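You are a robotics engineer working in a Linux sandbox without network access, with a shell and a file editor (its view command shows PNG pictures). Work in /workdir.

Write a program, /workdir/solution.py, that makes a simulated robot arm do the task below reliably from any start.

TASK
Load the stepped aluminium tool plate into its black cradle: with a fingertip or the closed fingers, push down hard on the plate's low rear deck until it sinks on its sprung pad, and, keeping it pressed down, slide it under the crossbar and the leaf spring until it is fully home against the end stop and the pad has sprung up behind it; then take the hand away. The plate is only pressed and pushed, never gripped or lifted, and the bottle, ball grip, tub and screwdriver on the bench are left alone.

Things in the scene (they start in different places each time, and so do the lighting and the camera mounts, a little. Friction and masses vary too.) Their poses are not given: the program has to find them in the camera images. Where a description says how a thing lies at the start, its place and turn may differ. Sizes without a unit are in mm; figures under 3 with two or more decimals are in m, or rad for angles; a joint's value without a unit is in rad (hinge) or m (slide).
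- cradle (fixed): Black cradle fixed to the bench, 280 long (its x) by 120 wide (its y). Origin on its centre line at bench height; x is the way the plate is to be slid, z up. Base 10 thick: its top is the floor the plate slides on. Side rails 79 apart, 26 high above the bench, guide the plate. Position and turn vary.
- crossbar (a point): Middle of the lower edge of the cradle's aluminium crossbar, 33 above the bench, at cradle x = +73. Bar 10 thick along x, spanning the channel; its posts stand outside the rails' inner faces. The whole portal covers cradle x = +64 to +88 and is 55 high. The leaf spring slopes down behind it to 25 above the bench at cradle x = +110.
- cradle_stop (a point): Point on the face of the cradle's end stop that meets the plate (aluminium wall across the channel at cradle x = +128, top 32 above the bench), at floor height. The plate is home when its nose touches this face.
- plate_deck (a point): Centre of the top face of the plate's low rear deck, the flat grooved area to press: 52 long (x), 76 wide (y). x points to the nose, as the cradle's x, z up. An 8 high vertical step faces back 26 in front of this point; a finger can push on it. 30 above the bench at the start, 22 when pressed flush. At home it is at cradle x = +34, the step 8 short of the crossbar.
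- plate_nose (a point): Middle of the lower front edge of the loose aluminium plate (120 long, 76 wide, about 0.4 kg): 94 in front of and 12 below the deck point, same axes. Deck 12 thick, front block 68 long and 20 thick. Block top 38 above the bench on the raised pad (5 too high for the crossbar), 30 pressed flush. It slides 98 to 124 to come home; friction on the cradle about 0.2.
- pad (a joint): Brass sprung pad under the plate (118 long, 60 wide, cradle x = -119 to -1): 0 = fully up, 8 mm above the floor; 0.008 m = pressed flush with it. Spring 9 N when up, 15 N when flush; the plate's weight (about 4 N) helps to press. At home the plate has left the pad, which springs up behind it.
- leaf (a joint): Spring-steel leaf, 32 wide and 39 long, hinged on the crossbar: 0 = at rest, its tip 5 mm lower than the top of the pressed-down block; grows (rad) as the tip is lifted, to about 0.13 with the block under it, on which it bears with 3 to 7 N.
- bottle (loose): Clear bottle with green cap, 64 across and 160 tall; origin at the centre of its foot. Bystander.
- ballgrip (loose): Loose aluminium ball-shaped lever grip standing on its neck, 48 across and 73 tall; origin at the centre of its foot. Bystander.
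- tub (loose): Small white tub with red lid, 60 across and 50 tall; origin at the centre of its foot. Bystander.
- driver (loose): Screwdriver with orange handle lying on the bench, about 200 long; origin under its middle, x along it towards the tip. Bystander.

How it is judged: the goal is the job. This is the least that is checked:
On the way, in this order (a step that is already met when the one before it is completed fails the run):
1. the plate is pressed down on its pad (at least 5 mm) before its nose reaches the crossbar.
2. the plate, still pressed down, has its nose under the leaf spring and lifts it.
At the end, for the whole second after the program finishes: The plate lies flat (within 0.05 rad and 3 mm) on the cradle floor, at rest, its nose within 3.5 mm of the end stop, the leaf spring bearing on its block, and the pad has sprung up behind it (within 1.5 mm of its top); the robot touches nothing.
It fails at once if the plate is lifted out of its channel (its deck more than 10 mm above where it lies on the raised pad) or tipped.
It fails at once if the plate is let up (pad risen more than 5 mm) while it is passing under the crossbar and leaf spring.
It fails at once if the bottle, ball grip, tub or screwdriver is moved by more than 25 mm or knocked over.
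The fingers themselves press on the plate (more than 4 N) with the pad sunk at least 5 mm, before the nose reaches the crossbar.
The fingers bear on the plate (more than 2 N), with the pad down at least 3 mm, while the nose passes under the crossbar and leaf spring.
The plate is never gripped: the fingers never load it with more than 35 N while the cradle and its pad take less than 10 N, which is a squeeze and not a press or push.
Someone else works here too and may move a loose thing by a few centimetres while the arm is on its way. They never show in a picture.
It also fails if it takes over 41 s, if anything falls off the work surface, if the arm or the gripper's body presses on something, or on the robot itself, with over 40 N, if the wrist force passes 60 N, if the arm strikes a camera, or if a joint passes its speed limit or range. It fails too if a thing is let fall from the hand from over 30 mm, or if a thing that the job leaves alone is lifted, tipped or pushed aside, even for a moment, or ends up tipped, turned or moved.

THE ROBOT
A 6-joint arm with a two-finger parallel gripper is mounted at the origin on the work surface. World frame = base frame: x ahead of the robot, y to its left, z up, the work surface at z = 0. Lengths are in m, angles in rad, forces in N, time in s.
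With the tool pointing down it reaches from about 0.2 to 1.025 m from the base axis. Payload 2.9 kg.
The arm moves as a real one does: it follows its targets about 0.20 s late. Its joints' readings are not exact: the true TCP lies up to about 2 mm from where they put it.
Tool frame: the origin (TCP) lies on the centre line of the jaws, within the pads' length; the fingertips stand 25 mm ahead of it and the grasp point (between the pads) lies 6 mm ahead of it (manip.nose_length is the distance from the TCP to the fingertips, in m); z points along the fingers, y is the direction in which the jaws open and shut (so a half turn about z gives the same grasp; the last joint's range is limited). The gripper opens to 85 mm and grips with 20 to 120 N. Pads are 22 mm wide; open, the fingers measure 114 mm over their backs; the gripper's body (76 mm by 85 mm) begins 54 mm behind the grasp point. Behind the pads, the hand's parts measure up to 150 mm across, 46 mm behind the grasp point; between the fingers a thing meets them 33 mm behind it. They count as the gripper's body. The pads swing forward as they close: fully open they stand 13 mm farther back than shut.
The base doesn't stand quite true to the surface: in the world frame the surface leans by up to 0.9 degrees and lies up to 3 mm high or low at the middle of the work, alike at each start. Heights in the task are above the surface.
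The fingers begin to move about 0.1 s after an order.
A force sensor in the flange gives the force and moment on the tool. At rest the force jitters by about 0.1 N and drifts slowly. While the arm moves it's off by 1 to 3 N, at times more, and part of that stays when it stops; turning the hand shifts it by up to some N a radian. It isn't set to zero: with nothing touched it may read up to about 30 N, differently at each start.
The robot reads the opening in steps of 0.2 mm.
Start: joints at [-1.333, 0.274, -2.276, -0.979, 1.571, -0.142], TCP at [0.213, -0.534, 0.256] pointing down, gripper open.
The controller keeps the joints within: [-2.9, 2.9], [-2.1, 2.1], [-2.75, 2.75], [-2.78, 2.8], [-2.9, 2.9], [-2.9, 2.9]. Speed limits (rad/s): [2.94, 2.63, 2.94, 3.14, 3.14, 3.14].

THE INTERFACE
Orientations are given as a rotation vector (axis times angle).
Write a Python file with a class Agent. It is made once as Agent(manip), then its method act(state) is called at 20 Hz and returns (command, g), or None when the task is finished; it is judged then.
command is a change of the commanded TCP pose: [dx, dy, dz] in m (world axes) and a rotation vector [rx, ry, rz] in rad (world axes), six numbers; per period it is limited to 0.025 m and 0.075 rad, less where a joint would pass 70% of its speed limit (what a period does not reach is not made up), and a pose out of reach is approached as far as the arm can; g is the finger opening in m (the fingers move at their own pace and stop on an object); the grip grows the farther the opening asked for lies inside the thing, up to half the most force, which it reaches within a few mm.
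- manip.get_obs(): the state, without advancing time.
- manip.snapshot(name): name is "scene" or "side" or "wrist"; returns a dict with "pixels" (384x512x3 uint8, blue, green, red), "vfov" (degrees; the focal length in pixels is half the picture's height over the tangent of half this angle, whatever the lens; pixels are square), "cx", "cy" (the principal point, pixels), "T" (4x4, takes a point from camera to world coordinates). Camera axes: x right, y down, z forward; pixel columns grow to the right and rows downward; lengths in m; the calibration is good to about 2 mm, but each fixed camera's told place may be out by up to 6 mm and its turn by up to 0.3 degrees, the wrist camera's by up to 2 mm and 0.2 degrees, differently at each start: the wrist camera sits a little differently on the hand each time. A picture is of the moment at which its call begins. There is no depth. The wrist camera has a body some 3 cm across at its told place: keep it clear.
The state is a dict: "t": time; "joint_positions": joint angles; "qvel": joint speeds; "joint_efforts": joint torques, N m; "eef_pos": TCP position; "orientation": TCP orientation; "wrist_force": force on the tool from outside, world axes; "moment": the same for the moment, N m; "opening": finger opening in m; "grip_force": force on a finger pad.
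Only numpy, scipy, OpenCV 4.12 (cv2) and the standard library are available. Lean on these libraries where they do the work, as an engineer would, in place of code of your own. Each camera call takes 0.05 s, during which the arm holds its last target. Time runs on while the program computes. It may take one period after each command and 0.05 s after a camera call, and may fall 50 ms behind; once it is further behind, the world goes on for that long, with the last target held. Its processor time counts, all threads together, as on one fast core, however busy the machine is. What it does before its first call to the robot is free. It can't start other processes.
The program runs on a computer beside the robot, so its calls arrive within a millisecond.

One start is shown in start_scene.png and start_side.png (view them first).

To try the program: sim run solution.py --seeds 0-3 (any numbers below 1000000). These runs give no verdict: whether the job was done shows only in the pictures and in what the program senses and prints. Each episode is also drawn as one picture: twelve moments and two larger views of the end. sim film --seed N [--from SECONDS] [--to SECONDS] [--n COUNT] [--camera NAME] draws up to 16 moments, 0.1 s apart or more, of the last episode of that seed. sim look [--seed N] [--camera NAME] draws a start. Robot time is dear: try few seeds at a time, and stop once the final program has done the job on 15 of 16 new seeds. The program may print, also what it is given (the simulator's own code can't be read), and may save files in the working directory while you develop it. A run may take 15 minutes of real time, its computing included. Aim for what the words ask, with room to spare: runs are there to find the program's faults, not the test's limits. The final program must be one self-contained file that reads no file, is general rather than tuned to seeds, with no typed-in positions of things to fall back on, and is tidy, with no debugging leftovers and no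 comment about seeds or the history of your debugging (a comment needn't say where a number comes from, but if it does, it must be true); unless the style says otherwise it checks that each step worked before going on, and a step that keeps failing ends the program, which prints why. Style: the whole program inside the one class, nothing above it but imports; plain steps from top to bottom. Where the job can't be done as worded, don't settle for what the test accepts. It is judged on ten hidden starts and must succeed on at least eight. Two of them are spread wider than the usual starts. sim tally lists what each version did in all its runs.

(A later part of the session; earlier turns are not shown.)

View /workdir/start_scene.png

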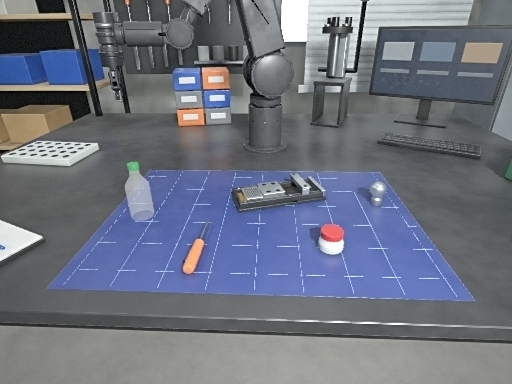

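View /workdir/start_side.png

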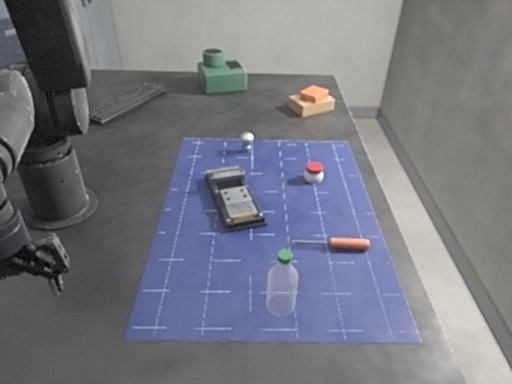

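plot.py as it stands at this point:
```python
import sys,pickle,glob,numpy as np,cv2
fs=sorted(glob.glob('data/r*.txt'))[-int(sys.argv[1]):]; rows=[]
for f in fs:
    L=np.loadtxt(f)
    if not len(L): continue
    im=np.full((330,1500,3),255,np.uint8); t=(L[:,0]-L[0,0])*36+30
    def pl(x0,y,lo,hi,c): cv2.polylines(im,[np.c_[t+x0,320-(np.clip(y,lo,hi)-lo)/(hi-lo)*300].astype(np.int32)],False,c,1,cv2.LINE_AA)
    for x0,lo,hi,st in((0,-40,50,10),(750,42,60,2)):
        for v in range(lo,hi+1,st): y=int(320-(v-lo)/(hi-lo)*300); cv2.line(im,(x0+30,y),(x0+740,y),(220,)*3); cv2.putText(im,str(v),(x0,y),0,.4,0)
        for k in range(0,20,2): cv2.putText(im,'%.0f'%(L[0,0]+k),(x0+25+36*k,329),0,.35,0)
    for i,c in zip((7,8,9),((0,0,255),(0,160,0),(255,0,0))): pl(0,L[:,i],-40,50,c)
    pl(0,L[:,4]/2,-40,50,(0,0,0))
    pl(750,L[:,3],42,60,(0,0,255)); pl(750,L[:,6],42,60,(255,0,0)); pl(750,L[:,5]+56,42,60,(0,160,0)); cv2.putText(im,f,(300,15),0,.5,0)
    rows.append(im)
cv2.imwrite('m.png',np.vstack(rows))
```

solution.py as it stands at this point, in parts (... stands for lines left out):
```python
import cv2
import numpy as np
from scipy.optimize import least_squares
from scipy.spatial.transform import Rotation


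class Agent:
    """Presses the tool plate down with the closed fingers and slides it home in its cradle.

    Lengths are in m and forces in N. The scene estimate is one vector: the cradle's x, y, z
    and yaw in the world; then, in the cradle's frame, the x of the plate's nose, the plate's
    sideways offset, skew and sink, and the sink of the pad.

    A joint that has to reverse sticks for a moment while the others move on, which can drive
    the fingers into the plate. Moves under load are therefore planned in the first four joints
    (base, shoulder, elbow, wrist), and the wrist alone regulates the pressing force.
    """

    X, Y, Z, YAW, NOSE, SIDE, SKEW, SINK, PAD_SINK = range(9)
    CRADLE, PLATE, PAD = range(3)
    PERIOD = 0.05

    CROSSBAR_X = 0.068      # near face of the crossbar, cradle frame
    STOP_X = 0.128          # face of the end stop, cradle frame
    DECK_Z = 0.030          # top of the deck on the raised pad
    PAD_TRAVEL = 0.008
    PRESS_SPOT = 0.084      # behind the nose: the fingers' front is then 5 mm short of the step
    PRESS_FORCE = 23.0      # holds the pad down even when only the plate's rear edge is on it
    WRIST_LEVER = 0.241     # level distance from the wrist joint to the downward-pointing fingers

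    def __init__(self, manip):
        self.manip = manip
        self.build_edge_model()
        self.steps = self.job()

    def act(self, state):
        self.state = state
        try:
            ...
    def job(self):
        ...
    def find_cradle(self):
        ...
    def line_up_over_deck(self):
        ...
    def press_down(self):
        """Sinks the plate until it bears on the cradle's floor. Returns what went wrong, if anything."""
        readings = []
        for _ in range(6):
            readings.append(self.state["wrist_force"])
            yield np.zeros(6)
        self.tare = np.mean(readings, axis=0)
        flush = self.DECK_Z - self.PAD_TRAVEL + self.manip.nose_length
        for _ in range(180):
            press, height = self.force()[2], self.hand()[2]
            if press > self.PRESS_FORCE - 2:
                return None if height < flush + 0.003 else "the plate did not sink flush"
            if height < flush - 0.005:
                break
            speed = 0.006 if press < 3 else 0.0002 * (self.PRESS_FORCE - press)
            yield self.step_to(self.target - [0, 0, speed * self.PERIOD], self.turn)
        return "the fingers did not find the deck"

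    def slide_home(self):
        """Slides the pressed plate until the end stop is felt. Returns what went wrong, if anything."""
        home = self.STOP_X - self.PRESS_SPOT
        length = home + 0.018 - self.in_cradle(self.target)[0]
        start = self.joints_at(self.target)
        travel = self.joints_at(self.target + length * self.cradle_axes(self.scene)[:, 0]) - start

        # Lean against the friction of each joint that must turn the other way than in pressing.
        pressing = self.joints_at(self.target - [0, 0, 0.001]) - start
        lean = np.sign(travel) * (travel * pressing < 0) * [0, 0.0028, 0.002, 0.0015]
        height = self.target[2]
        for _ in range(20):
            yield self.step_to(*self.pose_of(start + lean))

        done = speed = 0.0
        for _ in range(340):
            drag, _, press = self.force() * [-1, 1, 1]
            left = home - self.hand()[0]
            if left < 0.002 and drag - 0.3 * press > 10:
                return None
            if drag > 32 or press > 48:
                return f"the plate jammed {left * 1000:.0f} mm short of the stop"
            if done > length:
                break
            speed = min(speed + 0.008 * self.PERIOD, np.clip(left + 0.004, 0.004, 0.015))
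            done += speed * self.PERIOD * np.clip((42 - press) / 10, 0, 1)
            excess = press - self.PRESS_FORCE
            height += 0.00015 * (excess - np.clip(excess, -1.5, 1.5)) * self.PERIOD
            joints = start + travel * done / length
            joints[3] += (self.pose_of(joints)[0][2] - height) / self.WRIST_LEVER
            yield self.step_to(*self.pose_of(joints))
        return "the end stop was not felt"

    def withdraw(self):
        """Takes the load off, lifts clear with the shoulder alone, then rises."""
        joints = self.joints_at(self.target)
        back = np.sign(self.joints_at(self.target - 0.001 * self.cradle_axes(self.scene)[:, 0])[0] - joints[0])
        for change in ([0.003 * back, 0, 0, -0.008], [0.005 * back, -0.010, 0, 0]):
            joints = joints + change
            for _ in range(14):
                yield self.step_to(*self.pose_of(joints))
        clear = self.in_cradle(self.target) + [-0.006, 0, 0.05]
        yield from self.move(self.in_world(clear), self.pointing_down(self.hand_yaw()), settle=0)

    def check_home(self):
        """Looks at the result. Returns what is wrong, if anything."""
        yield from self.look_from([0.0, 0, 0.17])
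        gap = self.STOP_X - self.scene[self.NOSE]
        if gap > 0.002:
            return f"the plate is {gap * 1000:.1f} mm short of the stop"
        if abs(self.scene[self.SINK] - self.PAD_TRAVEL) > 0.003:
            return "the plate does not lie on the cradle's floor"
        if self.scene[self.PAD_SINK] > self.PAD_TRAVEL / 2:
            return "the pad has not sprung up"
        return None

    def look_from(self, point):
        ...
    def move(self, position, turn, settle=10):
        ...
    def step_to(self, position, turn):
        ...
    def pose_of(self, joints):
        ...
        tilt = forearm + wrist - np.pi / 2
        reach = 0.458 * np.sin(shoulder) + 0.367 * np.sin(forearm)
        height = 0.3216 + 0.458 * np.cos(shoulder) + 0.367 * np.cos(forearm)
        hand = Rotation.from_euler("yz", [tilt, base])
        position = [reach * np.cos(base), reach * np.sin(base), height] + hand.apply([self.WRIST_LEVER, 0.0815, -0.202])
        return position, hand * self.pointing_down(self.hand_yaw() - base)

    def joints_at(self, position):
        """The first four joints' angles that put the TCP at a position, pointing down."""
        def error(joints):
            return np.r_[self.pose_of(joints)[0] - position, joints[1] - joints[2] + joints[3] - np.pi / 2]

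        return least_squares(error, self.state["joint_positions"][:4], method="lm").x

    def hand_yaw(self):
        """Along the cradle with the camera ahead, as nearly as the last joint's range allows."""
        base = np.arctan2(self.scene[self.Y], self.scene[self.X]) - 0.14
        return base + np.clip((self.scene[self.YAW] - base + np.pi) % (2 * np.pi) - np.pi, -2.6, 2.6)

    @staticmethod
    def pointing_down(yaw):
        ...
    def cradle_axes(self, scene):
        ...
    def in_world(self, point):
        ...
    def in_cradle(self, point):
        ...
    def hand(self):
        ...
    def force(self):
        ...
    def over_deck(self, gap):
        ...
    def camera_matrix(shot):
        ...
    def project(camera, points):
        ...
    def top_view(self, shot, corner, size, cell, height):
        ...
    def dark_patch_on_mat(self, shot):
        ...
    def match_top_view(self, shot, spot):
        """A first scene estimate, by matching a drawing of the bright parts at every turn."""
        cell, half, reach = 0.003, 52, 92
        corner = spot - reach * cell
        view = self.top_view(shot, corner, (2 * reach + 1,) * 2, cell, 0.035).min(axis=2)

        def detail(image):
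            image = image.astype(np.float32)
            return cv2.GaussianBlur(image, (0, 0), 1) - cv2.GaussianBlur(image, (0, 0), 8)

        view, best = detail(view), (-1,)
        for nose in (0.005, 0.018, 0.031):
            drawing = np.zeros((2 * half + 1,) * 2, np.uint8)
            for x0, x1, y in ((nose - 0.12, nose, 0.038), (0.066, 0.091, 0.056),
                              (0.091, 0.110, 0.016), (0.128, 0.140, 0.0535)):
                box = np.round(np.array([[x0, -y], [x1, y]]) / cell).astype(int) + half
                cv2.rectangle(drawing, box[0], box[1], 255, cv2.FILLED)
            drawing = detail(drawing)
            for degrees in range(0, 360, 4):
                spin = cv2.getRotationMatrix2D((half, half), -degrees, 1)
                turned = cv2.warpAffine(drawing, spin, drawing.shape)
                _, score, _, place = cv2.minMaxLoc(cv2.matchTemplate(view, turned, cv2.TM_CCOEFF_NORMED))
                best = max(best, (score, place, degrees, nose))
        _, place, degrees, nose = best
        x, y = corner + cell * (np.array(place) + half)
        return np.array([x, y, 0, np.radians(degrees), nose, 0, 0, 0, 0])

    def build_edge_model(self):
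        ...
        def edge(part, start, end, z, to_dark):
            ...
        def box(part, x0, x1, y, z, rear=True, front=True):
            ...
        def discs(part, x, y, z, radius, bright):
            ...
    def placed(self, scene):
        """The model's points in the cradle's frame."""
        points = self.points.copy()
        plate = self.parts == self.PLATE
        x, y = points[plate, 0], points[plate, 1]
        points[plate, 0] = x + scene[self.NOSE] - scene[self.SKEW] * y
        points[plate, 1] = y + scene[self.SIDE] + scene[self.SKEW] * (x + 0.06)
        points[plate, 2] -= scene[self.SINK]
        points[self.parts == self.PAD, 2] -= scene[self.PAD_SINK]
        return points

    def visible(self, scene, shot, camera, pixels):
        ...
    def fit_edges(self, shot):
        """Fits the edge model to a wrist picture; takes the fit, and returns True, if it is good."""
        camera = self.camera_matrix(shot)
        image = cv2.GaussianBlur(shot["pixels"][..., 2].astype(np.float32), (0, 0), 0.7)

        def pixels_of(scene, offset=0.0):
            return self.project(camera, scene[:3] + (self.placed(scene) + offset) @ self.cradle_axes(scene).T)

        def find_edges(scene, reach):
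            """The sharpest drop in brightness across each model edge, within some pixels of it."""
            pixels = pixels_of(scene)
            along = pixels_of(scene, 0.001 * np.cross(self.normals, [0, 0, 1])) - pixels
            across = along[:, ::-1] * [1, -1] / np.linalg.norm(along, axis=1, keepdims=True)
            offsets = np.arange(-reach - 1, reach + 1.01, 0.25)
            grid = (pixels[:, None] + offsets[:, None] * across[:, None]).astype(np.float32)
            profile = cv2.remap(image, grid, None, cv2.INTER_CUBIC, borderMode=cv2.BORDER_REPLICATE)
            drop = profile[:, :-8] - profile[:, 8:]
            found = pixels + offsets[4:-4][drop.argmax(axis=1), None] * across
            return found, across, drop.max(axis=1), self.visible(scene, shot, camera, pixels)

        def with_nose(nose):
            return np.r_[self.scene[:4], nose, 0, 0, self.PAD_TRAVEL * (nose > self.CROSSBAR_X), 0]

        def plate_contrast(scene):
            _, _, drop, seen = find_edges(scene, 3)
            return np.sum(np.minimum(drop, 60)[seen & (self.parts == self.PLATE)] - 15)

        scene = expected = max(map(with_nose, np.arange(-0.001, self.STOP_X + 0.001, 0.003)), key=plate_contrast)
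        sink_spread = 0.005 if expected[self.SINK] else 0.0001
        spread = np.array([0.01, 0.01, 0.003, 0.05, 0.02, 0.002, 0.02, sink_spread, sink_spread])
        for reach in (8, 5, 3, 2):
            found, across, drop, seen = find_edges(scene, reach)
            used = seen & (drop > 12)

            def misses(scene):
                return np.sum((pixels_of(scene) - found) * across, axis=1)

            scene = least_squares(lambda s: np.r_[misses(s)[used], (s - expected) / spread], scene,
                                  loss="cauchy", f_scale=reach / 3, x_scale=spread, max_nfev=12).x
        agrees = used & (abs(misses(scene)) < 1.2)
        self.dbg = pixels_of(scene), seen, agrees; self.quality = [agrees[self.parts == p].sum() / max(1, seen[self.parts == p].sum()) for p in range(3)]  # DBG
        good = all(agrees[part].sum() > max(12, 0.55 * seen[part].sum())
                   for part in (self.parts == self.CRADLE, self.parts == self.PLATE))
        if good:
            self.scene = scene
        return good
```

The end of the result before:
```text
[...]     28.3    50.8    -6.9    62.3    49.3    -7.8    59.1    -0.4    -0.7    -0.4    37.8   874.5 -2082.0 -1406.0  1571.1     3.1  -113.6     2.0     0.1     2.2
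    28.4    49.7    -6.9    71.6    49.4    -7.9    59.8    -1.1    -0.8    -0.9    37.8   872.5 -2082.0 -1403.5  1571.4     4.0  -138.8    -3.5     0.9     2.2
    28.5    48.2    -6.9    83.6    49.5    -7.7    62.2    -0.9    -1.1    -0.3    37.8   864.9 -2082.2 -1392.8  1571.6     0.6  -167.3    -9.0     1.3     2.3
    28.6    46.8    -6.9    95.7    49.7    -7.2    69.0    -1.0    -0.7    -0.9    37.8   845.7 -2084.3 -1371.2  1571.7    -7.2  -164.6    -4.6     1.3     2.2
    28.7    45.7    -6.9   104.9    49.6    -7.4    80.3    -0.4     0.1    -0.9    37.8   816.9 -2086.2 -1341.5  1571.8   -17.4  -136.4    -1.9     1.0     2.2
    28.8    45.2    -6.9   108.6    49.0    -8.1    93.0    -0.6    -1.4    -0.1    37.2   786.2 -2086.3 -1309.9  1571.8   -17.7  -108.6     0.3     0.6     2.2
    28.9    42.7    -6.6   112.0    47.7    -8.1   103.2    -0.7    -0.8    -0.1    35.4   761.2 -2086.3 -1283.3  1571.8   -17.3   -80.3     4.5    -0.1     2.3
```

```bash
cd /workdir; python3 - <<'E'
s=open('solution.py').read()
def rep(a,b):
    global s
    assert s.count(a)==1,a
    s=s.replace(a,b)
rep('''    A joint that has to reverse sticks for a moment while the others move on, which can drive
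    the fingers into the plate. Moves under load are therefore planned in the first four joints
    (base, shoulder, elbow, wrist), and the wrist alone regulates the pressing force.
''','''    Under load, friction gives each joint a dead band: one that has to reverse stands still while
    the others move on, which can drive the fingers into the plate. Moves under load are therefore
    planned in the first four joints (base, shoulder, elbow, wrist) with that play taken up, and
    the wrist alone regulates the pressing force.
''')
rep("sideways offset, skew and sink, and the sink of the pad.","sideways offset and skew, and how far the pad is sunk.")
rep("SKEW, SINK, PAD_SINK = range(9)","SKEW, PAD_SINK = range(8)")
rep('''downward-pointing fingers
''','''downward-pointing fingers
    JOINT_FRICTION = np.array([16.0, 49.5, 17.0, 6.3])              # N m
    JOINT_STIFFNESS = np.array([4500.0, 8000.0, 3900.0, 1100.0])    # N m / rad
''')
rep('''            press, height = self.force()[2], self.hand()[2]
''','''            press, height = self.force()[2], self.hand()[2]
            self.play = self.play_when_pressing()
''')
a=s.index("        # Lean against the friction"); b=s.index("        for _ in range(340)")
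s=s[:a]+'''        joints, slack, height, done, speed = start, np.zeros(4), self.target[2], 0.0, 0.0
'''+s[b:]
rep("start\n\n        joints, slack","start\n        joints, slack")
rep('''            joints = start + travel * done / length
            joints[3] += (self.pose_of(joints)[0][2] - height) / self.WRIST_LEVER
            yield self.step_to(*self.pose_of(joints))
''','''            before, joints = joints, start + travel * done / length
            joints[3] += (self.pose_of(joints)[0][2] - height) / self.WRIST_LEVER
            slack = np.clip(slack + 20 * (joints - before), *self.play)
            self.cmdq = joints + slack  # DBG
            yield self.step_to(*self.pose_of(joints + slack))
''')
a=s.index("        joints = self.joints_at(self.target)\n        back"); b=s.index("        clear = self.in_cradle")
s=s[:a]+'''        joints, (low, high) = self.state["joint_positions"][:4], self.play
        back = -np.sign(np.sin(self.scene[self.YAW] - joints[0]))
        unloaded = joints + [high[0] if back > 0 else low[0], low[1], 0, 0]
        for goal in (unloaded, unloaded + [0.006 * back, -0.004, 0, 0]):
            for _ in range(9):
                yield self.step_to(*self.pose_of(goal))
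'''+s[b:]
rep('''        if abs(self.scene[self.SINK] - self.PAD_TRAVEL) > 0.003:
            return "the plate does not lie on the cradle's floor"
''','')
rep('''    def hand_yaw(self):''','''    def play_when_pressing(self):
        """How far down and up each joint's target can go, while pressing, before the joint follows.

        Going down, shoulder and elbow turn forwards and the wrist backwards; the base stands
        still, and its effort tells where in its dead band.
        """
        used = self.JOINT_FRICTION * [0, 1, 1, -1]
        used[0] = np.clip(self.state["joint_efforts"][0], -self.JOINT_FRICTION[0], self.JOINT_FRICTION[0])
        return (np.array([-self.JOINT_FRICTION, self.JOINT_FRICTION]) - used) / self.JOINT_STIFFNESS

    def hand_yaw(self):''')
rep("nose, 0, 0, 0, 0])","nose, 0, 0, 0])")
rep("-= scene[self.SINK]","-= self.PAD_TRAVEL * (scene[self.NOSE] > self.CROSSBAR_X)")
rep("nose, 0, 0, self.PAD_TRAVEL * (nose > self.CROSSBAR_X), 0]","nose, 0, 0, 0]")
rep('''        sink_spread = 0.005 if expected[self.SINK] else 0.0001
''','')
rep("0.02, sink_spread, sink_spread])","0.02, 0.005])")
open('solution.py','w').write(s)
s=open('wrap.txt').read()
s=s.replace("st['joint_efforts'][:5]]","st['joint_efforts'][:5], getattr(s, 'cmdq', np.zeros(4)) * 1e3]").replace("np.zeros(9)","np.zeros(8)")
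open('wrap.txt','w').write(s)
s=open('plot.py').read()
s=s.replace("'data/r*.txt'","'data/r*.txt'").replace("*36+30","*32+30").replace("25+36*k","25+32*k").replace("L=np.loadtxt(f)","L=np.loadtxt(f); L=L[L[:,0]<L[0,0]+22]").replace("pl(750,L[:,3],42,60,(0,0,255)); ","")
open('plot.py','w').write(s)
E
cat solution.py wrap.txt > dev.py; sim run dev.py --seeds 0; sim run dev.py --seeds 1; sim run dev.py --seeds 3; python3 plot.py 3
```

View /workdir/m.png

```text
seed 0: ran (26.43 s, 0.33 s of it while the program computed)
  peaks (forces smoothed over 0.04 s; joint_speed as a share of its limit): {'wrist_N': 44.13, 'joint_speed': 0.4}
  printed:
    /workdir/data/r000
    fit t=3.1 606.7 7.0 -0.1 65.0 25.6 -0.2 0.0 0.6 [1. 1. 1.]
    fit t=5.4 607.0 5.4 0.4 65.1 25.4 -0.2 -0.1 0.1 [1.   0.99 1.  ]
    fit t=6.6 606.9 4.7 0.4 65.0 25.3 -0.4 0.1 0.0 [1.   0.88 0.  ]
    fit t=25.1 606.8 5.5 0.0 65.0 127.6 0.2 0.3 0.3 [0.99 0.87 1.  ]
    The plate is home.
    end t=25.1
seed 0 drawn, picture: /workdir/pics/film_9_0.png
1 run
seed 1: ran (28.51 s, 0.36 s of it while the program computed)
  peaks (forces smoothed over 0.04 s; joint_speed as a share of its limit): {'wrist_N': 29.36, 'joint_speed': 0.42}
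  printed:
    /workdir/data/r001
    fit t=3.5 673.2 62.4 -1.5 113.2 12.6 -0.0 0.1 0.4 [1. 1. 1.]
    fit t=6.6 672.3 58.7 -1.5 113.2 12.3 -0.1 -0.1 0.0 [1.   0.93 0.  ]
    fit t=7.8 672.2 58.1 -1.2 113.1 12.1 -0.2 0.0 0.0 [1.   0.84 0.  ]
    fit t=27.2 672.3 58.5 -0.9 113.1 128.4 0.2 0.0 -0.9 [0.85 0.74 1.  ]
    The plate is home.
    end t=27.2
seed 1 drawn, picture: /workdir/pics/film_10_1.png
1 run
seed 3: ran (27.42 s, 0.33 s of it while the program computed)
  peaks (forces smoothed over 0.04 s; joint_speed as a share of its limit): {'wrist_N': 35.4, 'joint_speed': 0.42}
  printed:
    /workdir/data/r002
    fit t=2.9 577.8 -72.6 0.2 94.2 6.5 -0.0 0.1 0.0 [0.96 1.   0.  ]
    fit t=5.9 576.6 -73.5 0.3 94.2 6.6 -0.2 -0.2 0.0 [1.   0.98 0.  ]
    fit t=7.0 576.5 -73.9 0.5 94.2 6.4 -0.2 -0.1 0.0 [1.   0.81 0.  ]
    fit t=26.1 576.3 -73.2 1.3 94.2 127.7 0.4 0.1 1.7 [0.94 0.95 1.  ]
    The plate is home.
    end t=26.1
seed 3 drawn, picture: /workdir/pics/film_11_3.png
1 run
```

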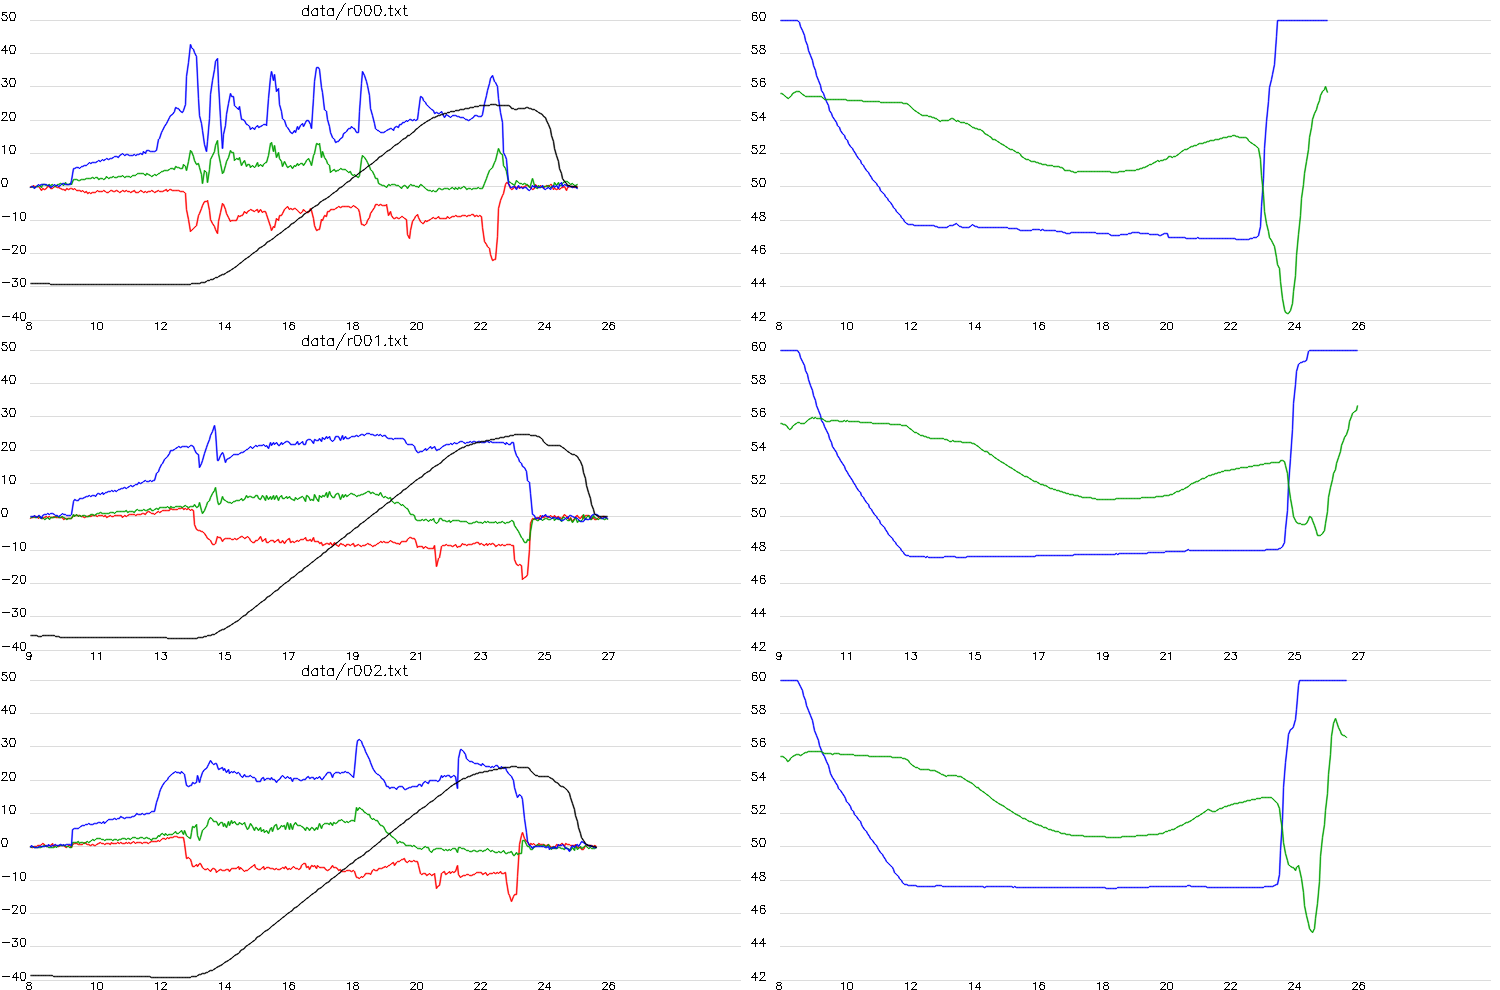

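```bash
cd /workdir; python3 - <<'E'
import numpy as np
L=np.loadtxt('data/r000.txt')
for r in L[(L[:,0]>12.2)&(L[:,0]<17.3)|(L[:,0]>21.6)&(L[:,0]<23.6)]:
    if r[0]<14.3 or round(r[0]*20)%2==0: print('%.2f x%6.1f z%5.1f F %5.1f %5.1f %5.1f | '%(r[0],r[4],r[6],*r[7:10])+' | '.join('%7.1f %7.1f %6.1f'%(r[20+j],r[10+j],r[15+j]) for j in range(4)))
E
```

```text
12.23 x -58.8 z 47.7 F  -1.0   4.8  19.0 |     0.0  -224.2  -14.2 |     0.0   874.0   -2.1 |     0.0 -2303.0   20.9 |     0.0 -1610.0   -9.1
12.28 x -58.8 z 47.7 F  -1.3   4.9  19.6 |     0.0  -224.2  -14.2 |     0.0   874.1   -1.7 |     0.0 -2302.9   20.7 |     0.0 -1610.3   -8.9
12.33 x -58.8 z 47.7 F  -0.9   5.0  20.8 |     0.0  -224.2  -14.2 |     0.0   874.3   -1.4 |     0.0 -2302.9   20.6 |     0.0 -1610.6   -8.7
12.38 x -58.8 z 47.7 F  -1.0   5.5  21.2 |  -222.5  -224.2  -14.2 |   875.9   874.4   -1.1 | -2304.1 -2302.8   20.5 | -1608.6 -1610.8   -8.6
12.43 x -58.8 z 47.7 F  -1.2   5.6  21.6 |  -221.2  -224.2  -13.9 |   875.9   874.5   -0.9 | -2304.0 -2302.8   20.4 | -1607.7 -1611.0   -8.5
12.48 x -58.7 z 47.7 F  -1.2   5.2  22.6 |  -219.2  -224.2  -12.2 |   875.9   874.6   -0.7 | -2303.9 -2302.7   20.3 | -1606.4 -1611.1   -8.3
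12.53 x -58.7 z 47.6 F  -1.2   6.0  23.7 |  -216.6  -224.2   -8.2 |   875.9   874.7   -0.2 | -2303.8 -2302.6   20.2 | -1604.7 -1611.1   -7.8
12.58 x -58.7 z 47.6 F  -1.3   5.8  23.3 |  -216.0  -224.2   -1.6 |   875.9   874.7    0.1 | -2303.7 -2302.6   20.3 | -1602.5 -1611.1   -6.8
12.63 x -58.7 z 47.6 F  -1.2   5.9  23.6 |  -215.8  -224.2    6.9 |   875.9   874.7    0.2 | -2303.6 -2302.6   20.5 | -1599.9 -1611.1   -5.2
12.68 x -58.7 z 47.6 F  -1.4   5.3  22.4 |  -215.6  -224.2   12.8 |   875.9   874.7    0.1 | -2303.4 -2302.5   20.5 | -1597.1 -1611.1   -3.0
12.73 x -58.7 z 47.7 F  -1.4   5.6  22.1 |  -215.3  -224.2   16.2 |   875.9   874.7   -0.1 | -2303.2 -2302.5   20.6 | -1597.0 -1611.1   -0.2
12.78 x -58.7 z 47.6 F  -1.6   6.6  23.0 |  -215.1  -224.2   18.5 |   875.9   874.7   -0.4 | -2303.0 -2302.4   20.8 | -1596.8 -1611.1    3.1
12.83 x -58.7 z 47.6 F  -2.1   6.0  24.7 |  -214.8  -224.2   18.5 |   875.9   874.8   -0.4 | -2302.8 -2302.3   21.1 | -1596.6 -1611.0    5.1
12.88 x -58.6 z 47.6 F  -7.0   4.9  33.0 |  -214.4  -224.0   18.7 |   875.9   874.7   -0.1 | -2302.5 -2302.0   19.5 | -1597.9 -1610.5    6.2
12.93 x -58.5 z 47.6 F  -9.9   7.7  37.1 |  -214.2  -223.8   19.6 |   876.0   874.7   -0.1 | -2302.4 -2301.6   18.3 | -1603.6 -1609.9    6.6
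12.98 x -58.4 z 47.5 F -13.4  11.0  42.6 |  -214.2  -223.7   21.3 |   876.0   874.7   -0.0 | -2302.4 -2301.3   19.3 | -1608.9 -1609.6    6.6
13.03 x -58.4 z 47.5 F -13.2  10.5  41.9 |  -214.2  -223.6   21.7 |   876.0   874.7    0.0 | -2302.4 -2301.3   20.4 | -1609.5 -1609.5    4.6
13.08 x -58.3 z 47.5 F -12.6   9.0  41.1 |  -214.2  -223.5   21.4 |   876.0   874.7    0.0 | -2302.4 -2301.3   20.9 | -1610.0 -1609.5    0.5
13.13 x -58.2 z 47.5 F -12.1   8.0  40.2 |  -214.1  -223.4   21.2 |   876.0   874.7    0.0 | -2302.3 -2301.3   21.2 | -1610.4 -1609.5   -3.4
13.18 x -58.1 z 47.6 F -11.5   6.8  39.0 |  -214.0  -223.2   21.1 |   876.0   874.7    0.0 | -2302.2 -2301.3   21.5 | -1610.8 -1609.6   -6.6
13.23 x -58.0 z 47.6 F  -8.8   7.0  26.6 |  -213.4  -223.1   20.3 |   876.0   874.8    0.1 | -2301.8 -2301.3   21.7 | -1604.3 -1610.0   -7.7
13.28 x -57.9 z 47.6 F  -8.0   5.6  21.4 |  -212.8  -222.8   19.3 |   876.0   874.8    0.1 | -2301.3 -2301.3   22.1 | -1598.6 -1610.2   -8.9
13.33 x -57.7 z 47.7 F  -6.7   3.7  18.9 |  -212.2  -222.6   19.2 |   876.0   874.8    0.2 | -2300.8 -2301.3   22.9 | -1598.1 -1610.2   -7.7
13.38 x -57.5 z 47.7 F  -5.6   1.1  17.0 |  -211.5  -222.2   19.3 |   876.0   874.8    0.3 | -2300.3 -2301.3   23.2 | -1597.5 -1610.2   -4.0
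13.43 x -57.2 z 47.7 F  -4.5   4.8  12.7 |  -210.8  -221.8   18.8 |   876.0   874.8    0.4 | -2299.8 -2300.9   22.0 | -1596.8 -1610.2   -0.2
13.48 x -56.9 z 47.8 F  -4.4   4.2  10.5 |  -210.1  -221.2   18.2 |   876.0   874.8    0.5 | -2299.2 -2300.5   22.3 | -1596.0 -1610.2    2.8
13.53 x -56.5 z 47.7 F  -4.3   1.2  13.5 |  -209.3  -220.6   18.1 |   876.1   874.8    0.6 | -2298.7 -2300.1   22.0 | -1595.2 -1609.2    2.5
13.58 x -56.2 z 47.6 F  -7.0   5.1  20.4 |  -208.5  -220.1   19.0 |   876.1   874.8    0.8 | -2298.1 -2299.4   20.7 | -1594.7 -1608.3    3.6
13.63 x -55.9 z 47.6 F -10.0   8.1  27.7 |  -207.7  -219.5   19.8 |   876.1   874.8    0.9 | -2297.5 -2298.9   21.3 | -1594.2 -1607.6    4.2
13.68 x -55.5 z 47.6 F -10.9   9.5  31.8 |  -206.9  -218.9   20.5 |   876.1   874.7    1.1 | -2296.8 -2298.5   22.1 | -1593.9 -1607.0    4.9
13.73 x -55.2 z 47.5 F -11.9  10.5  35.0 |  -206.2  -218.3   20.9 |   876.1   874.7    1.2 | -2296.3 -2298.0   22.5 | -1593.8 -1606.5    5.3
13.78 x -54.8 z 47.5 F -12.8  12.3  37.5 |  -205.8  -217.7   21.1 |   876.1   874.7    1.4 | -2296.0 -2297.6   22.8 | -1596.5 -1606.0    5.5
13.83 x -54.4 z 47.5 F -13.9  13.9  38.4 |  -205.5  -217.0   20.9 |   876.1   874.7    1.5 | -2295.8 -2297.1   23.0 | -1600.7 -1605.5    5.3
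13.88 x -53.9 z 47.6 F -10.4   9.8  31.0 |  -204.5  -216.2   20.1 |   876.2   874.8    1.6 | -2295.0 -2296.6   23.0 | -1593.7 -1605.2    4.6
13.93 x -53.4 z 47.6 F  -7.7   6.9  20.6 |  -203.5  -215.5   19.1 |   876.2   874.8    1.7 | -2294.3 -2296.1   22.8 | -1593.0 -1605.1    2.8
13.98 x -52.9 z 47.7 F  -5.2   3.9  11.6 |  -202.4  -214.7   18.4 |   876.2   874.8    1.9 | -2293.5 -2295.6   22.7 | -1592.0 -1605.0    3.1
14.03 x -52.5 z 47.6 F  -5.4   4.1  15.7 |  -201.4  -213.9   18.5 |   876.2   874.8    2.0 | -2292.7 -2295.0   22.4 | -1591.1 -1604.2    2.4
14.08 x -52.0 z 47.6 F  -6.8   6.5  18.5 |  -200.3  -213.1   18.9 |   876.3   874.8    2.2 | -2291.8 -2294.4   22.5 | -1590.3 -1603.5    2.7
14.13 x -51.5 z 47.6 F  -7.9   7.7  21.6 |  -199.1  -212.3   19.4 |   876.3   874.8    2.4 | -2291.0 -2293.8   23.0 | -1589.5 -1602.8    3.2
14.18 x -50.9 z 47.6 F  -9.1   8.9  25.0 |  -198.0  -211.4   19.7 |   876.3   874.8    2.6 | -2290.1 -2293.2   23.4 | -1588.7 -1602.1    3.5
14.23 x -50.4 z 47.6 F -10.4  10.9  27.9 |  -196.8  -210.4   20.0 |   876.4   874.8    2.9 | -2289.2 -2292.5   23.8 | -1588.0 -1601.4    3.8
14.28 x -49.8 z 47.5 F -10.2  10.3  26.9 |  -195.6  -209.4   20.1 |   876.4   874.8    3.1 | -2288.3 -2291.8   23.6 | -1587.3 -1600.6    3.9
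14.38 x -48.4 z 47.5 F -10.2   7.8  24.5 |  -193.2  -207.2   19.7 |   876.5   874.8    3.5 | -2286.5 -2290.0   23.2 | -1585.8 -1598.9    3.7
14.48 x -46.9 z 47.5 F  -8.5   8.0  23.1 |  -190.9  -204.9   19.4 |   876.5   874.8    4.0 | -2284.7 -2288.2   23.2 | -1584.2 -1597.2    3.3
14.58 x -45.5 z 47.5 F  -8.5   6.3  20.2 |  -188.5  -202.5   19.1 |   876.6   874.8    4.5 | -2282.9 -2286.4   23.3 | -1582.6 -1595.5    3.2
14.68 x -44.0 z 47.5 F  -7.5   7.8  19.8 |  -186.1  -200.1   19.0 |   876.6   874.8    4.9 | -2281.2 -2284.7   23.3 | -1580.9 -1593.8    2.9
14.78 x -42.5 z 47.5 F  -7.5   6.8  18.8 |  -183.8  -197.7   18.8 |   876.7   874.8    5.4 | -2279.4 -2282.9   23.3 | -1579.1 -1592.0    2.7
14.88 x -41.0 z 47.5 F  -6.9   5.9  17.3 |  -181.4  -195.3   18.7 |   876.7   874.8    5.8 | -2277.6 -2281.1   23.3 | -1577.3 -1590.3    2.6
14.98 x -39.5 z 47.5 F  -7.6   5.8  17.1 |  -179.0  -192.9   18.6 |   876.8   874.8    6.3 | -2275.8 -2279.3   23.4 | -1575.4 -1588.5    2.6
15.08 x -38.1 z 47.5 F  -7.0   7.4  18.3 |  -176.7  -190.5   18.7 |   876.8   874.8    6.8 | -2274.0 -2277.5   23.5 | -1573.5 -1586.7    2.6
15.18 x -36.6 z 47.5 F  -6.7   6.6  17.9 |  -174.3  -188.1   18.7 |   876.9   874.8    7.2 | -2272.2 -2275.7   23.4 | -1571.7 -1584.9    2.6
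15.28 x -35.1 z 47.5 F  -7.4   6.7  18.5 |  -171.9  -185.8   18.7 |   877.0   874.8    7.7 | -2270.4 -2274.0   23.5 | -1569.9 -1583.0    2.6
15.38 x -33.7 z 47.5 F  -8.2   7.1  18.4 |  -169.6  -183.4   18.7 |   877.0   874.8    8.2 | -2268.7 -2272.2   23.7 | -1568.0 -1581.2    2.7
15.48 x -32.3 z 47.4 F -12.1  12.9  32.8 |  -167.3  -181.2   20.0 |   877.1   875.3   -0.0 | -2266.9 -2270.4   23.6 | -1566.8 -1580.4    4.7
15.58 x -30.9 z 47.4 F -11.8  10.7  32.0 |  -165.2  -179.0   20.3 |   877.1   875.6    2.2 | -2265.4 -2268.6   23.4 | -1565.9 -1579.1    4.8
15.68 x -29.5 z 47.4 F  -9.6   8.8  28.6 |  -163.1  -176.8   19.9 |   877.2   875.6    2.6 | -2263.7 -2266.9   23.7 | -1564.8 -1577.5    4.3
15.78 x -28.1 z 47.4 F  -8.6   8.5  24.6 |  -160.7  -174.5   19.5 |   877.2   875.6    3.0 | -2261.9 -2265.3   23.7 | -1563.3 -1576.0    3.6
15.88 x -26.7 z 47.4 F  -8.2   6.0  20.6 |  -158.3  -172.2   19.0 |   877.3   875.6    3.5 | -2260.2 -2263.6   23.9 | -1561.6 -1574.3    3.0
15.98 x -25.2 z 47.4 F  -6.4   6.3  17.9 |  -156.0  -169.8   18.7 |   877.3   875.6    3.9 | -2258.4 -2261.9   23.9 | -1559.8 -1572.7    2.7
16.08 x -23.7 z 47.4 F  -6.7   6.2  16.8 |  -153.6  -167.4   18.4 |   877.4   875.6    4.4 | -2256.6 -2260.1   23.9 | -1557.8 -1570.9    2.4
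16.18 x -22.2 z 47.4 F  -6.8   5.5  15.9 |  -151.2  -165.0   18.4 |   877.5   875.6    4.8 | -2254.8 -2258.3   23.9 | -1555.8 -1569.1    2.3
16.28 x -20.7 z 47.4 F  -6.7   6.1  16.2 |  -148.9  -162.6   18.4 |   877.5   875.6    5.3 | -2253.0 -2256.6   24.0 | -1553.8 -1567.2    2.4
16.38 x -19.2 z 47.4 F  -7.4   6.3  17.2 |  -146.5  -160.3   18.5 |   877.6   875.6    5.8 | -2251.2 -2254.8   24.1 | -1551.9 -1565.3    2.5
16.48 x -17.7 z 47.4 F  -7.4   6.9  18.9 |  -144.1  -157.9   18.6 |   877.6   875.6    6.2 | -2249.4 -2253.0   24.4 | -1550.1 -1563.4    2.6
16.58 x -16.2 z 47.3 F  -7.3   7.2  19.2 |  -141.8  -155.6   18.6 |   877.7   875.6    6.7 | -2247.6 -2251.2   24.2 | -1548.2 -1561.6    2.6
16.68 x -14.8 z 47.3 F  -7.8   8.5  19.8 |  -139.4  -153.2   18.6 |   877.7   875.6    7.2 | -2245.8 -2249.5   24.7 | -1546.4 -1559.7    2.7
16.78 x -13.3 z 47.3 F  -7.2   6.2  17.6 |  -137.0  -150.8   18.6 |   877.8   875.6    7.6 | -2244.1 -2247.7   24.1 | -1544.5 -1557.8    2.6
16.88 x -11.8 z 47.2 F -11.5  10.1  31.6 |  -134.7  -148.6   19.7 |   877.8   876.2   -0.7 | -2242.3 -2245.8   24.0 | -1543.1 -1557.0    4.6
16.98 x -10.4 z 47.2 F -12.8  12.8  35.9 |  -133.2  -146.4   20.1 |   877.9   876.3    1.8 | -2241.2 -2244.2   25.1 | -1542.7 -1555.6    4.7
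17.08 x  -9.1 z 47.2 F  -9.8   8.9  29.7 |  -131.2  -144.2   19.1 |   877.9   876.4    2.1 | -2239.7 -2242.5   24.5 | -1541.8 -1554.0    4.3
17.18 x  -7.8 z 47.3 F  -8.8   8.7  23.2 |  -128.8  -142.2   19.1 |   878.0   876.4    2.5 | -2237.9 -2240.9   23.9 | -1540.2 -1552.5    3.3
17.28 x  -6.5 z 47.3 F  -7.6   7.0  20.0 |  -126.5  -140.1   18.9 |   878.0   876.4    2.9 | -2236.1 -2239.5   24.7 | -1538.4 -1551.1    2.9
21.68 x  47.1 z 46.9 F  -8.5  -0.7  19.9 |   -45.9   -56.2   21.3 |   880.0   878.3    2.7 | -2175.2 -2174.5   21.3 | -1472.2 -1483.8    4.2
21.78 x  47.5 z 46.9 F  -8.4  -0.9  20.6 |   -45.3   -55.6   21.3 |   880.0   878.3    2.9 | -2174.8 -2174.0   21.3 | -1471.6 -1483.2    4.2
21.88 x  47.9 z 46.9 F  -8.8  -0.6  21.3 |   -44.7   -55.0   21.3 |   880.0   878.3    3.0 | -2174.3 -2173.5   21.3 | -1471.1 -1482.6    4.3
21.98 x  48.3 z 46.9 F  -8.8  -0.3  21.0 |   -44.0   -54.3   21.3 |   880.0   878.3    3.1 | -2173.8 -2173.1   21.3 | -1470.6 -1482.1    4.3
22.08 x  48.8 z 46.9 F  -8.9  -0.5  21.1 |   -43.4   -53.7   21.3 |   880.0   878.3    3.2 | -2173.3 -2172.6   21.3 | -1470.0 -1481.5    4.3
22.18 x  49.0 z 46.9 F -16.4   0.8  24.9 |   -42.8   -53.3   24.8 |   880.0   878.3    3.3 | -2172.9 -2172.2   22.1 | -1469.6 -1481.0    4.3
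22.28 x  49.0 z 46.9 F -17.8   3.2  28.9 |   -42.1   -53.3   27.7 |   880.0   878.3    3.5 | -2172.4 -2172.0   23.3 | -1469.3 -1480.7    4.7
22.38 x  49.0 z 46.9 F -20.3   5.3  32.3 |   -41.8   -53.1   27.3 |   880.0   878.2    3.6 | -2172.2 -2171.8   24.1 | -1469.2 -1480.4    4.8
22.48 x  49.0 z 46.9 F -21.9   7.3  31.5 |   -41.8   -52.8    3.7 |   880.0   878.2  -48.2 | -2172.2 -2171.6   25.5 | -1469.2 -1480.2    0.6
22.58 x  49.0 z 46.8 F -14.9  10.4  30.1 |   -41.8   -53.0  -11.4 |   880.0   878.3  -94.7 | -2172.2 -2171.6   26.6 | -1469.2 -1480.2   -6.7
22.68 x  48.9 z 46.9 F  -4.2  10.1  22.2 |   -41.8   -53.4  -16.8 |   880.0   878.3 -109.9 | -2172.2 -2171.3   25.8 | -1469.2 -1480.1  -10.4
22.78 x  48.8 z 47.0 F  -2.1   6.4  10.3 |   -41.8   -53.6  -17.1 |   880.0   878.3 -115.1 | -2172.2 -2171.2   26.0 | -1469.2 -1480.4  -11.1
22.88 x  48.7 z 47.0 F   1.1   4.7   8.0 |   -41.8   -53.7  -19.3 |   880.0   878.3 -119.2 | -2172.2 -2171.2   26.0 | -1469.2 -1480.4  -12.0
22.98 x  47.9 z 47.6 F  -0.6   1.2  -0.4 |   -41.8   -55.5  -18.4 |   880.0   877.3 -132.5 | -2172.2 -2171.2   26.2 | -1469.2 -1480.4  -12.2
23.08 x  46.6 z 50.5 F  -0.7   0.7   0.1 |   -41.8   -58.5  -13.7 |   880.0   872.7 -120.8 | -2172.2 -2171.2   26.6 | -1469.2 -1480.4  -12.2
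23.18 x  46.6 z 53.9 F  -0.3   1.7  -0.8 |   -41.8   -60.0  -14.4 |   880.0   867.2 -108.4 | -2172.2 -2171.2   27.0 | -1469.2 -1480.4  -12.2
23.28 x  46.8 z 56.0 F  -0.6   1.1  -0.2 |   -41.8   -60.4  -15.6 |   880.0   864.0 -108.0 | -2172.2 -2171.2   27.3 | -1469.2 -1480.4  -12.2
23.38 x  46.9 z 56.7 F  -0.3   0.8  -0.6 |   -41.8   -60.4  -16.2 |   880.0   862.8 -122.0 | -2172.2 -2171.2   26.7 | -1469.2 -1480.4  -10.7
23.48 x  47.2 z 59.0 F   0.3   0.6  -0.3 |   -41.8   -60.4  -19.3 |   880.0   859.1 -158.3 | -2172.2 -2171.2   20.1 | -1469.2 -1480.2    2.5
23.58 x  47.1 z 64.1 F  -0.1  -0.2  -1.2 |   -41.8   -61.4  -16.9 |   880.0   844.8 -172.1 | -2172.2 -2171.2    5.7 | -1469.2 -1464.0    1.0
```

```bash
cd /workdir; python3 - <<'E'
s=open('solution.py').read()
def rep(a,b):
    global s
    assert s.count(a)==1,a
    s=s.replace(a,b)
rep("3900.0, 1100.0","3900.0, 1300.0")
rep('''        travel = self.joints_at(self.target + length * self.cradle_axes(self.scene)[:, 0]) - start
        joints, slack, height, done, speed = start, np.zeros(4), self.target[2], 0.0, 0.0
''','''        end = self.target + length * self.cradle_axes(self.scene)[:, 0]
        travel = self.joints_at(end) - start
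        if abs(travel[1]) < 0.022:      # a creeping shoulder jerks: hold it and let the hand tilt a little
            travel = self.joints_at(end, shoulder=start[1]) - start
        slack = np.array([0, self.play[0, 1] / 2, 0, 0])
        joints, height, done, speed = start, self.target[2], 0.0, 0.0
''')
rep('''    def joints_at(self, position):
        """The first four joints' angles that put the TCP at a position, pointing down."""
        def error(joints):
            return np.r_[self.pose_of(joints)[0] - position, joints[1] - joints[2] + joints[3] - np.pi / 2]
''','''    def joints_at(self, position, shoulder=None):
        """The first four joints' angles for a TCP position: pointing down, or with a given shoulder."""
        def error(joints):
            tilt = joints[1] - joints[2] + joints[3] - np.pi / 2
            return np.r_[self.pose_of(joints)[0] - position, tilt if shoulder is None else joints[1] - shoulder]
''')
rep("0.006 * back","0.008 * back")
open('solution.py','w').write(s)
E
cat > chk.py <<'E'
import solution,numpy as np
class M: nose_length=.025
a=solution.Agent(M()); a.state={'joint_positions':np.array([0,.9,-2.2,-1.5])}
for r in (.38,.45,.52,.6,.68,.75,.82):
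  o=[]
  for yaw in (35,55,70,85,95,110,125,145):
    a.scene=np.r_[r,0,0,np.radians(yaw),.01,0,0,0]
    s=a.joints_at(a.in_world([-.075,0,.046])); e=a.in_world([.062,0,.046]); q=a.joints_at(e); d=q[1]-s[1]
    if abs(d)<.022: q=a.joints_at(e,s[1]); o.append('%4.0f t%4.1f e%.1f'%(d*1e3,np.degrees(q[1]-q[2]+q[3])-90,1e3*np.linalg.norm(a.pose_of(q)[0]-e)))
    else: o.append('%4.0f           '%(d*1e3))
  print(r,'|'.join(o))
E
python3 chk.py
cat solution.py wrap.txt > dev.py; for s in 0 2 4 6; do sim run dev.py --seeds $s; done; python3 plot.py 4
```

View /workdir/m.png

```text
0.38 -1726           |-1737           |-285           | -58           |  84           | 293           | 502           |1794           
0.45 -316           |-197           |-108           | -23           |  31           | 110           | 185           | 276           
0.52 -111           | -70           | -38           |  -8 t-0.5 e0.0|  11 t 0.6 e0.0|  37           |  63           |  94           
0.6   -5 t-0.6 e0.0|  -1 t-0.1 e0.0|   1 t 0.1 e0.0|   0 t 0.0 e0.0|  -1 t-0.1 e0.0|  -2 t-0.2 e0.0|  -4 t-0.3 e0.0|  -4 t-0.3 e0.0
0.68   53           |  38           |  23           |   6 t 0.7 e0.0|  -7 t-0.8 e0.0| -25           | -42           | -60           
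0.75   90           |  63           |  38           |   9 t 1.7 e0.0| -11 t-1.7 e0.0| -40           | -67           | -95           
0.82  123           |  86           |  51           |  12 t 4.0 e0.0| -15 t-3.2 e0.0| -54           | -90           |-129           
seed 0: ran (26.08 s, 0.33 s of it while the program computed)
  peaks (forces smoothed over 0.04 s; joint_speed as a share of its limit): {'wrist_N': 36.87, 'joint_speed': 0.4}
  printed:
    /workdir/data/r003
    fit t=3.1 606.7 7.0 -0.1 65.0 25.6 -0.2 0.0 0.6 [1. 1. 1.]
    fit t=5.4 607.0 5.4 0.4 65.1 25.4 -0.2 -0.1 0.1 [1.   0.99 1.  ]
    fit t=6.6 606.9 4.7 0.4 65.0 25.3 -0.4 0.1 0.0 [1.   0.88 0.  ]
    fit t=24.7 606.7 5.4 0.2 65.0 127.8 0.3 0.4 0.4 [0.99 0.82 1.  ]
    The plate is home.
    end t=24.7
seed 0 drawn, picture: /workdir/pics/film_12_0.png
1 run
seed 2: ran (25.74 s, 0.34 s of it while the program computed)
  peaks (forces smoothed over 0.04 s; joint_speed as a share of its limit): {'wrist_N': 31.62, 'joint_speed': 0.42}
  printed:
    /workdir/data/r004
    fit t=2.6 446.4 -106.4 1.1 68.8 20.1 -0.1 0.1 0.0 [0.95 1.   1.  ]
    fit t=5.3 447.2 -107.9 1.6 68.8 19.9 -0.2 -0.0 0.8 [1.   0.98 1.  ]
    fit t=6.5 446.7 -108.3 1.4 68.8 19.7 -0.3 0.0 0.0 [1.   0.83 0.  ]
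    fit t=24.4 446.7 -107.4 1.6 68.7 127.6 0.8 0.2 1.3 [0.95 0.9  1.  ]
    The plate is home.
    end t=24.4
seed 2 drawn, picture: /workdir/pics/film_13_2.png
1 run
seed 4: ran (33.17 s, 0.32 s of it while the program computed)
  peaks (forces smoothed over 0.04 s; joint_speed as a share of its limit): {'wrist_N': 38.19, 'joint_speed': 0.4}
  printed:
    /workdir/data/r005
    fit t=3.0 530.3 1.3 -1.7 68.3 20.0 -0.2 0.1 1.8 [0.96 1.   1.  ]
    fit t=5.4 529.3 0.8 -1.0 68.5 20.0 -0.3 -0.0 1.4 [1.   0.97 1.  ]
    fit t=6.6 529.2 0.3 -1.2 68.4 19.8 -0.4 -0.0 0.0 [1.   0.77 0.  ]
    Attempt failed: the plate did not sink flush
    fit t=14.3 529.2 0.3 -0.9 68.3 18.8 -1.8 0.1 0.0 [1.   0.81 0.  ]
    fit t=31.8 529.1 0.9 -1.1 68.3 127.8 0.3 0.2 2.1 [0.96 0.91 1.  ]
    The plate is home.
    end t=31.8
seed 4 drawn, picture: /workdir/pics/film_14_4.png
1 run
seed 6: ran (26.07 s, 0.32 s of it while the program computed)
  peaks (forces smoothed over 0.04 s; joint_speed as a share of its limit): {'wrist_N': 35.93, 'joint_speed': 0.41}
  printed:
    /workdir/data/r006
    fit t=3.0 549.1 -7.4 1.2 83.5 30.1 -0.2 0.1 1.1 [0.99 1.   1.  ]
    fit t=5.7 549.0 -7.7 1.7 83.6 29.9 -0.3 -0.1 1.2 [1.   0.98 1.  ]
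    fit t=6.9 548.7 -8.3 2.0 83.5 29.8 -0.4 0.0 0.0 [1.  0.9 0. ]
    fit t=24.7 548.7 -7.7 2.0 83.4 127.9 -0.5 0.3 1.7 [1.   0.85 1.  ]
    The plate is home.
    end t=24.7
seed 6 drawn, picture: /workdir/pics/film_15_6.png
1 run
```

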